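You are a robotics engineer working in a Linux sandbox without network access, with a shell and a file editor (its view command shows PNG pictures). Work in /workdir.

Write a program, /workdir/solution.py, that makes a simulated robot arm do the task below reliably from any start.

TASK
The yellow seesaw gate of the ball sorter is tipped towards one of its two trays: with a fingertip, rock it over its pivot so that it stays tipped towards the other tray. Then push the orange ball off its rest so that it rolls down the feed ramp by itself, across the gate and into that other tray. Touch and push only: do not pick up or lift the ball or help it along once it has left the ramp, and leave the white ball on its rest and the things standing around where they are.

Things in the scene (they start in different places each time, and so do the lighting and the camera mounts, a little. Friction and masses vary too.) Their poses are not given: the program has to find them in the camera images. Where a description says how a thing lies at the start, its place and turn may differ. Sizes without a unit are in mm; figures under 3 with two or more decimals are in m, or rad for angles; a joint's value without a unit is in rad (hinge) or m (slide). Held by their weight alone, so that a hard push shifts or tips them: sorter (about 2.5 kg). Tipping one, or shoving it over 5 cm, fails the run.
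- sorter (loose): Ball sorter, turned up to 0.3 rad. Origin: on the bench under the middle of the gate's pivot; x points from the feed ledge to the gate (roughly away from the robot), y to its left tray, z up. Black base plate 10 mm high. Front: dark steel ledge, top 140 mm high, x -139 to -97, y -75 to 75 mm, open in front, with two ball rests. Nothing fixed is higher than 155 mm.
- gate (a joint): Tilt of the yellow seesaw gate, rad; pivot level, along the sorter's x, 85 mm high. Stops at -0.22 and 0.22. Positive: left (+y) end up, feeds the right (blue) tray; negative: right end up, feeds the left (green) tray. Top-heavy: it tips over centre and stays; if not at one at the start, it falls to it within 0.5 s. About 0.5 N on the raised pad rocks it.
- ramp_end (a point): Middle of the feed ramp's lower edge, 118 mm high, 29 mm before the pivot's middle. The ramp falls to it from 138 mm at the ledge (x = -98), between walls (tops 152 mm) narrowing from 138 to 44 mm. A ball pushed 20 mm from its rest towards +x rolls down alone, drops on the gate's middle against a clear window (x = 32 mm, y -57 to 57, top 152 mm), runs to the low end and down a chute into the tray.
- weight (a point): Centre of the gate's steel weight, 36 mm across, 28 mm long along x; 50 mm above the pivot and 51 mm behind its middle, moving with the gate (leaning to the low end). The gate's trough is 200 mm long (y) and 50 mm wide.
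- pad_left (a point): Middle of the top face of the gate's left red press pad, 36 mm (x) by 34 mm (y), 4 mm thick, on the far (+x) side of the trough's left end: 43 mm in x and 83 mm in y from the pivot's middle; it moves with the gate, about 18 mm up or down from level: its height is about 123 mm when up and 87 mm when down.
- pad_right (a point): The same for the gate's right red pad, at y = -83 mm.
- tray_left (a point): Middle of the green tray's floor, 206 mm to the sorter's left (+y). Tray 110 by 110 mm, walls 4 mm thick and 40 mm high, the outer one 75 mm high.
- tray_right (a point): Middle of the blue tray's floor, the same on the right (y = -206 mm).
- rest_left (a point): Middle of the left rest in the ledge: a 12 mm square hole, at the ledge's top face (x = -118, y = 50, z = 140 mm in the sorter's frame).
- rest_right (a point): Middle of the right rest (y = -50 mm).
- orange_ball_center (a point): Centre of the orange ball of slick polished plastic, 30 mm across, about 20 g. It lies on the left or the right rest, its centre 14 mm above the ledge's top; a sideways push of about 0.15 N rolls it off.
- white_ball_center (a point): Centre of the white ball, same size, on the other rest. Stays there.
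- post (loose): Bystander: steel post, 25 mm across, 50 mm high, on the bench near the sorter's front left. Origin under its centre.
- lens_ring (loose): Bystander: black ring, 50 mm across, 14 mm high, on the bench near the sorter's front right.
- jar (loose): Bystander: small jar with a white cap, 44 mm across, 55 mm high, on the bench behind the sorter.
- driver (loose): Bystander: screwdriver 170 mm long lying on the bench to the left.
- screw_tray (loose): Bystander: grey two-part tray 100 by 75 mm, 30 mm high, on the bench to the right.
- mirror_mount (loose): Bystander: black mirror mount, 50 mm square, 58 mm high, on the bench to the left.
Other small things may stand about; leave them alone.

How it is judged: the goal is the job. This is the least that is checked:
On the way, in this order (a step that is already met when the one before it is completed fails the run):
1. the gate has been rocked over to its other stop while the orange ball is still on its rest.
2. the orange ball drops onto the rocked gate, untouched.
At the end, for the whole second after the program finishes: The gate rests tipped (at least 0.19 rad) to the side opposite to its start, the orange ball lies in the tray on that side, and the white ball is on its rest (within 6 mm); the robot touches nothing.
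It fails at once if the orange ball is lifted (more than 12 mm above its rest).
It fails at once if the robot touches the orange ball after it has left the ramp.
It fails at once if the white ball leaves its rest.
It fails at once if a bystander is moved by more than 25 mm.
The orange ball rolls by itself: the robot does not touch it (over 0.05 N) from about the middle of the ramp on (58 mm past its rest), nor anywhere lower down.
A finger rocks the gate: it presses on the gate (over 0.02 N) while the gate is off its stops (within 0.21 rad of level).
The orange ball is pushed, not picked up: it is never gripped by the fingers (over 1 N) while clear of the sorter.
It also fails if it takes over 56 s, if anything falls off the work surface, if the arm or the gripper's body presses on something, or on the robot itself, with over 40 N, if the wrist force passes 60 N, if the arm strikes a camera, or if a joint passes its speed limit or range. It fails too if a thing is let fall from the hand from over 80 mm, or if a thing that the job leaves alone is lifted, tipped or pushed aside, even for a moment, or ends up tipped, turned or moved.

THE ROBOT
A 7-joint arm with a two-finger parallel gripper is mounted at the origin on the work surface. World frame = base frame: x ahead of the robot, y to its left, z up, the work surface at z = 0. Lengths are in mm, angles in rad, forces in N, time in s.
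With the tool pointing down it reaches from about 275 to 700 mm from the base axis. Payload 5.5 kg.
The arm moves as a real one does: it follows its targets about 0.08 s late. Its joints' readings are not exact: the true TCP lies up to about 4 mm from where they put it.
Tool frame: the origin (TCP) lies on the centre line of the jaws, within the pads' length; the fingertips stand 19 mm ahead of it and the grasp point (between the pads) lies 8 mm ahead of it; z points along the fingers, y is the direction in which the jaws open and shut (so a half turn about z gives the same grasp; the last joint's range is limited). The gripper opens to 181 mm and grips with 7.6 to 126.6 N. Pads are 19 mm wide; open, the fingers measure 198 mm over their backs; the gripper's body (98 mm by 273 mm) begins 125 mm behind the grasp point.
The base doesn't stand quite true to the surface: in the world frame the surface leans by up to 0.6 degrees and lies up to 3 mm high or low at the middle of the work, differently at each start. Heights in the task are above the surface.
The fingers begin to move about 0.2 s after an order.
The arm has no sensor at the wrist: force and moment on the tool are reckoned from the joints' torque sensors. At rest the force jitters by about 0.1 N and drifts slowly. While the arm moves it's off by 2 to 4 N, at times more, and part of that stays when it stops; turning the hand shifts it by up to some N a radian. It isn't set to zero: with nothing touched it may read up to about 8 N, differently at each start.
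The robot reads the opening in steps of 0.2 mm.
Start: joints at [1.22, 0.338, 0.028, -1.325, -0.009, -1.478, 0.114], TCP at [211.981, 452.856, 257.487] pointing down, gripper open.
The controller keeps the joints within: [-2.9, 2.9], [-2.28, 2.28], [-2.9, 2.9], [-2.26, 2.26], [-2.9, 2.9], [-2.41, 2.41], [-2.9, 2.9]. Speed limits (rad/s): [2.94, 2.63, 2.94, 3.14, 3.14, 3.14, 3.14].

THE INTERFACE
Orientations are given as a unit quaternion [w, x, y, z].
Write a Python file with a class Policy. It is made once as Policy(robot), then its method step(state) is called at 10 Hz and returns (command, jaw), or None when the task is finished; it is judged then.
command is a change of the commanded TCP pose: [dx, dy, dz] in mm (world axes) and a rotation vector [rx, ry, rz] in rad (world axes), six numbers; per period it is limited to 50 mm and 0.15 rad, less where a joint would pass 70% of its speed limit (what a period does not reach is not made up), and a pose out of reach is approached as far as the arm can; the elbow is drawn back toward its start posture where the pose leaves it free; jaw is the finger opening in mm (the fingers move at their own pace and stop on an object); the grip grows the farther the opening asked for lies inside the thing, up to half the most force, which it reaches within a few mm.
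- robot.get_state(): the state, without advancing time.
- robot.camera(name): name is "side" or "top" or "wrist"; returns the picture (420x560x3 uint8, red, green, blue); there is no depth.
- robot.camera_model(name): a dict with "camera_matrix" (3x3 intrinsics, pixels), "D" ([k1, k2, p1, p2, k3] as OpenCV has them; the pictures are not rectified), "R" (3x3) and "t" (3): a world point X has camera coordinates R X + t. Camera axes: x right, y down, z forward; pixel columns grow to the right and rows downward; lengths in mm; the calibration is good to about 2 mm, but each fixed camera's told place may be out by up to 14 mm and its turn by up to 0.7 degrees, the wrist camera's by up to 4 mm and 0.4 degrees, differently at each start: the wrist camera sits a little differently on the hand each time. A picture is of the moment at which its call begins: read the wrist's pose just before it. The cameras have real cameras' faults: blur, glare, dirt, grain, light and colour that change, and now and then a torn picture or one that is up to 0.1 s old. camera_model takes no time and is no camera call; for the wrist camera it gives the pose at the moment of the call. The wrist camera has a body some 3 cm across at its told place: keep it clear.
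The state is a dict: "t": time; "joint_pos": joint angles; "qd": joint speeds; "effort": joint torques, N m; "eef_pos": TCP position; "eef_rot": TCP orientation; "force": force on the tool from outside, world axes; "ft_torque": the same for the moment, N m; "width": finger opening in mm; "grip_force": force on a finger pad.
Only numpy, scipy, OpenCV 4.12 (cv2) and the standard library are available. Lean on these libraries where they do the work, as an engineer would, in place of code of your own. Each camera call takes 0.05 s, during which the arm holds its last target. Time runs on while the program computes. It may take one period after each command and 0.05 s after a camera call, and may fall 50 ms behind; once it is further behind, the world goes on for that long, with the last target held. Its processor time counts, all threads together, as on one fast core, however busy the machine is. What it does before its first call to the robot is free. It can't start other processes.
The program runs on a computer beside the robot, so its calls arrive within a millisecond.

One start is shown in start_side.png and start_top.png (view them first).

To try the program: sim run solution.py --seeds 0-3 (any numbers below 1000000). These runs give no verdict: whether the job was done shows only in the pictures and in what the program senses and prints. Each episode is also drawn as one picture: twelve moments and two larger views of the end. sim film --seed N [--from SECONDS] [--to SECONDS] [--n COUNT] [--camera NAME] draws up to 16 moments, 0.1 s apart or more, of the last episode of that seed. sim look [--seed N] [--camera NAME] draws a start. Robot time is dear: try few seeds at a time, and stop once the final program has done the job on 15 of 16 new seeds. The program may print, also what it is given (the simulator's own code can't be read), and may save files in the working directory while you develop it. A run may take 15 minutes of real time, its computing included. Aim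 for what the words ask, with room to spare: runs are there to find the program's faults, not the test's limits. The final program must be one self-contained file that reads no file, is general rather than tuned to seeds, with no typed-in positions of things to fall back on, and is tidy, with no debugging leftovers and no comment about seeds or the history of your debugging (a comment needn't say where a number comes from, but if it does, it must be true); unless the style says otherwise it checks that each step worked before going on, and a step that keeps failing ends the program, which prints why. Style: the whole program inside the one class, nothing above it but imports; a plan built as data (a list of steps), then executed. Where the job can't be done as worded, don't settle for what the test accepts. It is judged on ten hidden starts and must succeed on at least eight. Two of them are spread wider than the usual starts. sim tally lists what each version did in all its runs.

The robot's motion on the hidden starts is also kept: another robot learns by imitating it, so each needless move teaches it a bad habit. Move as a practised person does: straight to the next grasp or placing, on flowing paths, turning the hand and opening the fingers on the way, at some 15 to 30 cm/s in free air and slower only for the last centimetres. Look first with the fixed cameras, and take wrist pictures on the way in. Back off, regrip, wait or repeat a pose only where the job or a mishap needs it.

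View /workdir/start_side.png

View /workdir/start_top.png

```bash
cd /workdir; ls -la; sim --help; sim run --help; sim look --help; sim film --help; nproc; python3 -c "import cv2,scipy;print(cv2.__version__,scipy.__version__)"
```

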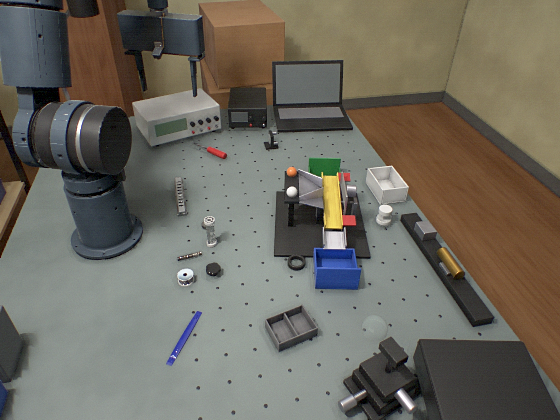

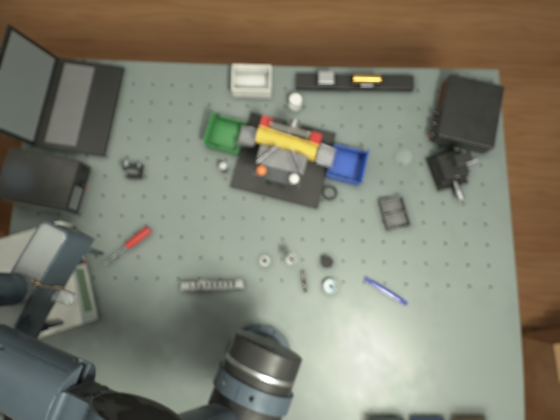

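```text
total 580
drwxr-xr-x  3 agent agent   4096 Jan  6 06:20 .
drwxr-xr-x 23 root  root    4096 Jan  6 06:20 ..
drwxr-xr-x  2 agent agent   4096 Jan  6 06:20 pics
-rw-r--r--  1 agent agent 380423 Jan  1  1970 start_side.png
-rw-r--r--  1 agent agent 200309 Jan  1  1970 start_top.png
usage: sim [-h] {run,look,film,tally} ...

positional arguments:
  {run,look,film,tally}

options:
  -h, --help            show this help message and exit
usage: sim run [-h] [--seeds SEEDS] [--film] program

positional arguments:
  program

options:
  -h, --help     show this help message and exit
  --seeds SEEDS
  --film
usage: sim look [-h] [--seed SEED] [--camera CAMERA]

options:
  -h, --help       show this help message and exit
  --seed SEED
  --camera CAMERA
usage: sim film [-h] [--seed SEED] [--from START] [--to STOP] [--n N]
                [--camera CAMERA]

options:
  -h, --help       show this help message and exit
  --seed SEED
  --from START
  --to STOP
  --n N
  --camera CAMERA
4
4.12.0 1.16.1
```

```bash
cd /workdir; mkdir -p d; cat > probe.py <<'E'
import numpy as np, cv2, pickle, time
class Policy:
    def __init__(s, robot):
        s.r=robot
    def step(s, st):
        out={'st':st}
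        for n in ('side','top','wrist'):
            out[n]=(s.r.camera_model(n), s.r.camera(n))
            print(n,out[n][0])
        print(st)
        pickle.dump(out,open('/workdir/d/p%d.pkl'%(time.time()*1000),'wb'))
        return None
E
sim run probe.py --seeds 0-5 | cut -c1-1200 | head -80; ls d pics; sim look --seed 1 --camera wrist
```

```text
seed 0: ran (1.45 s)
  peaks (forces smoothed over 0.04 s; joint_speed as a share of its limit): {'wrist_N': 0.04, 'joint_speed': 0.0}
  printed:
    side {'camera_matrix': array([[428.39125,   0.     , 276.79625],
           [  0.     , 428.39125, 189.97875],
           [  0.     ,   0.     ,   1.     ]]), 'D': array([0., 0., 0., 0., 0.]), 'R': array([[ 9.79172459e-01, -2.03029945e-01, -3.70716173e-04],
           [-1.17657007e-01, -5.65946048e-01, -8.16003615e-01],
           [ 1.65463363e-01,  7.99051884e-01, -5.78046679e-01]]), 't': array([-506.04603922,  133.26419196, 1238.15896432])}
    top {'camera_matrix': array([[414.6625,   0.    , 275.825 ],
           [  0.    , 414.6625, 189.2   ],
           [  0.    ,   0.    ,   1.    ]]), 'D': array([ 0.16, -0.22,  0.  ,  0.  ,  0.  ]), 'R': array([[-0.02949798, -0.99952997, -0.0083494 ],
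           [-0.97852406,  0.0305809 , -0.20385158],
           [ 0.2040111 ,  0.00215688, -0.9789662 ]]), 't': array([ -19.56286898,  529.56698579, 1280.34565434])}
    wrist {'camera_matrix': array([[344.53125,   0.     , 282.4575 ],
           [  0.     , 344.05   , 211.1625 ],
           [  0.     ,   0.     ,   1.     ]]), 'D': array([-0.05506,  0.06144, -0.00035,  0.00123, -0.02112]), 'R': array([[ 0.90593151, -0.42342287,  0.00108256],
           [-0.41454423, -0.88640861,  0.20599236],
           [-0.08626228, -0.18706374, -0.978553  ]]), 't': array([ 11.94780788, 461.37777294, 589.96392104])}
    {'t': 0.0, 'joint_pos': array([ 1.21979852,  0.33868142,  0.02808902, -1.32553646, -0.00920371,
           -1.47850093,  0.11410396]), 'qd': array([-0.00180982, -0.0007503 , -0.00151422,  0.00022303,  0.00110649,
            0.00214796,  0.00027305]), 'effort': array([  0.69713522, -74.1638792 ,  -3.13017512,  25.8014204 ,
            -1.25972388,  -1.02805425,  -0.14712081]), 'eef_pos': array([211.81242815, 452.62746074, 257.04856478]), 'eef_rot': array([ 2.49021067e-04,  8.43772012e-01,  5.36701534e-01, -4.40732350e-04]), 'force': array([ 2.32881382,  2.16422481, -3.47760778]), 'ft_torque': array([ 0.25962218, -0.52872692, -0.15689495]), 'grip_force': 0.0, 'width': 180.81}
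seed 1: ran (1.45 s)
  peaks (forces smoothed over 0.04 s; joint_speed as a share of its limit): {'wrist_N': 0.04, 'joint_speed': 0.0}
  printed:
    side {'camera_matrix': array([[428.39125,   0.     , 276.79625],
           [  0.     , 428.39125, 189.97875],
           [  0.     ,   0.     ,   1.     ]]), 'D': array([0., 0., 0., 0., 0.]), 'R': array([[ 0.97343934, -0.22652542, -0.0331977 ],
           [-0.16133685, -0.57584876, -0.80147903],
           [ 0.16243852,  0.78554723, -0.59710073]]), 't': array([-502.7012957 ,  152.56080459, 1237.46846379])}
    top {'camera_matrix': array([[414.6625,   0.    , 275.825 ],
           [  0.    , 414.6625, 189.2   ],
           [  0.    ,   0.    ,   1.    ]]), 'D': array([ 0.16, -0.22,  0.  ,  0.  ,  0.  ]), 'R': array([[-0.03809962, -0.99917782, -0.01385995],
           [-0.97828303,  0.04012367, -0.20335291],
           [ 0.20374183,  0.00581129, -0.9790074 ]]), 't': array([  11.63844884,  515.29507543, 1297.662288  ])}
    wrist {'camera_matrix': array([[344.53125,   0.     , 282.4575 ],
           [  0.     , 344.05   , 211.1625 ],
           [  0.     ,   0.     ,   1.     ]]), 'D': array([-0.05506,  0.06144, -0.00035,  0.00123, -0.02112]), 'R': array([[ 0.90593403, -0.42341748,  0.00108013],
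           [-0.41453864, -0.88641159,  0.20599081],
           [-0.08626267, -0.18706184, -0.97855333]]), 't': array([ 11.94805549, 461.37658207, 589.96361154])}
    {'t': 0.0, 'joint_pos': array([ 1.21980568,  0.33867725,  0.02808722, -1.32554058, -0.00920119,
           -1.4784971 ,  0.11409894]), 'qd': array([-1.43921882e-03, -2.39197764e-06,  1.90154056e-03,  1.78267999e-03,
            9.06786048e-04,  1.28541469e-03,  8.34499489e-04]), 'effort': array([  0.33009719, -71.46134773,  -2.50478025,  35.85141598,
            -1.71145147,   0.83495364,  -0.1808743 ]), 'eef_pos': array([211.80888709, 452.62878955, 257.04912116]), 'eef_rot': array([ 2.47104606e-04,  8.43769255e-01,  5.36705869e-01, -4.39797887e-04]), 'force': array([-0.31639124, -3.71146862, -0.94121963]), 'ft_torque': array([-0.1497597 ,  0.04670579, -0.18089371]), 'grip_force': 0.0, 'width': 180.81}
seed 2: ran (1.45 s)
  peaks (forces smoothed over 0.04 s; joint_speed as a share of its limit): {'wrist_N': 0.04, 'joint_speed': 0.0}
  printed:
    side {'camera_matrix': array([[428.39125,   0.     , 276.79625],
           [  0.     , 428.39125, 189.97875],
           [  0.     ,   0.     ,   1.     ]]), 'D': array([0., 0., 0., 0., 0.]), 'R': array([[ 0.97563874, -0.21887104,  0.01498365],
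           [-0.11991708, -0.58924109, -0.79900865],
           [ 0.18370883,  0.777747  , -0.60113282]]), 't': array([-526.34122462,  135.131279  , 1234.48522102])}
    top {'camera_matrix': array([[414.6625,   0.    , 275.825 ],
           [  0.    , 414.6625, 189.2   ],
           [  0.    ,   0.    ,   1.    ]]), 'D': array([ 0.16, -0.22,  0.  ,  0.  ,  0.  ]), 'R': array([[-0.09494353, -0.99545897, -0.00686794],
           [-0.972394  ,  0.09421652, -0.21347872],
           [ 0.21315638, -0.01359008, -0.97692357]]), 't': array([  18.99098287,  535.32451691, 1302.18961437])}
    wrist {'camera_matrix': array([[344.53125,   0.     , 282.4575 ],
           [  0.     , 344.05   , 211.1625 ],
           [  0.     ,   0.     ,   1.     ]]), 'D': array([-0.05506,  0.06144, -0.00035,  0.00123, -0.02112]), 'R': array([[ 0.9059309 , -0.42342418,  0.00108282],
           [-0.41454557, -0.88640802,  0.2059922 ],
           [-0.08626226, -0.18706357, -0.97855304]]), 't': array([ 11.94199929, 461.38112033, 589.96184908])}
    {'t': 0.0, 'joint_pos': array([ 1.21980328,  0.33868491,  0.02808677, -1.32553631, -0.00920624,
           -1.47849141,  0.1141006 ]), 'qd': array([ 1.11230724e-03,  6.21608776e-04,  9.26309329e-04, -1.59786382e-03,
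            8.96642625e-04,  8.60119001e-04,  8.56036827e-05]), 'effort': array([-5.93482397e-03, -7.41632925e+01, -3.72519269e+00,  3.56000049e+01,
           -2.23566576e+00, -1.20169895e-01, -1.18592417e-02]), 'eef_pos': array([211.81352442, 452.63126984, 257.04714443]), 'eef_rot': array([ 2.48312494e-04,  8.43770343e-01,  5.36704160e-01, -4.37339090e-04]), 'force': array([-0.19478731, -0.05914607, -3.42303253]), 'ft_torque': array([ 0.13604928,  0.22607333, -0.01563559]), 'grip_force': 0.0, 'width': 180.81}
seed 3: ran (1.45 s)
  peaks (forces smoothed over 0.04 s; joint_speed as a share of its limit): {'wrist_N': 0.03, 'joint_speed': 0.0}
  printed:
    side {'camera_matrix': array([[428.39125,   0.     , 276.79625],
           [  0.     , 428.39125, 189.97875],
           [  0.     ,   0.     ,   1.     ]]), 'D': array([0., 0., 0., 0., 0.]), 'R': array([[ 0.97569424, -0.21806175,  0.02167532],
           [-0.11159129, -0.57954537, -0.80726362],
           [ 0.18859514,  0.78522369, -0.58979287]]), 't': array([-502.78957467,  126.65257985, 1205.63499697])}
    top {'camera_matrix': array([[414.6625,   0.    , 275.825 ],
           [  0.    , 414.6625, 189.2   ],
           [  0.    ,   0.    ,   1.    ]]), 'D': array([ 0.16, -0.22,  0.  ,  0.  ,  0.  ]), 'R': array([[ 0.02336686, -0.99972278, -0.0028891 ],
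           [-0.98138875, -0.02238716, -0.19072213],
           [ 0.19060458,  0.00729191, -0.98163981]]), 't': array([ -26.23607591,  504.01160032, 1309.86787386])}
    wrist {'camera_matrix': array([[344.53125,   0.     , 282.4575 ],
d:
p1799216452706.pkl
p1799216453338.pkl
p1799216453390.pkl
p1799216453618.pkl
p1799216459697.pkl
p1799216460407.pkl

pics:
picture: /workdir/pics/look_1.png
```

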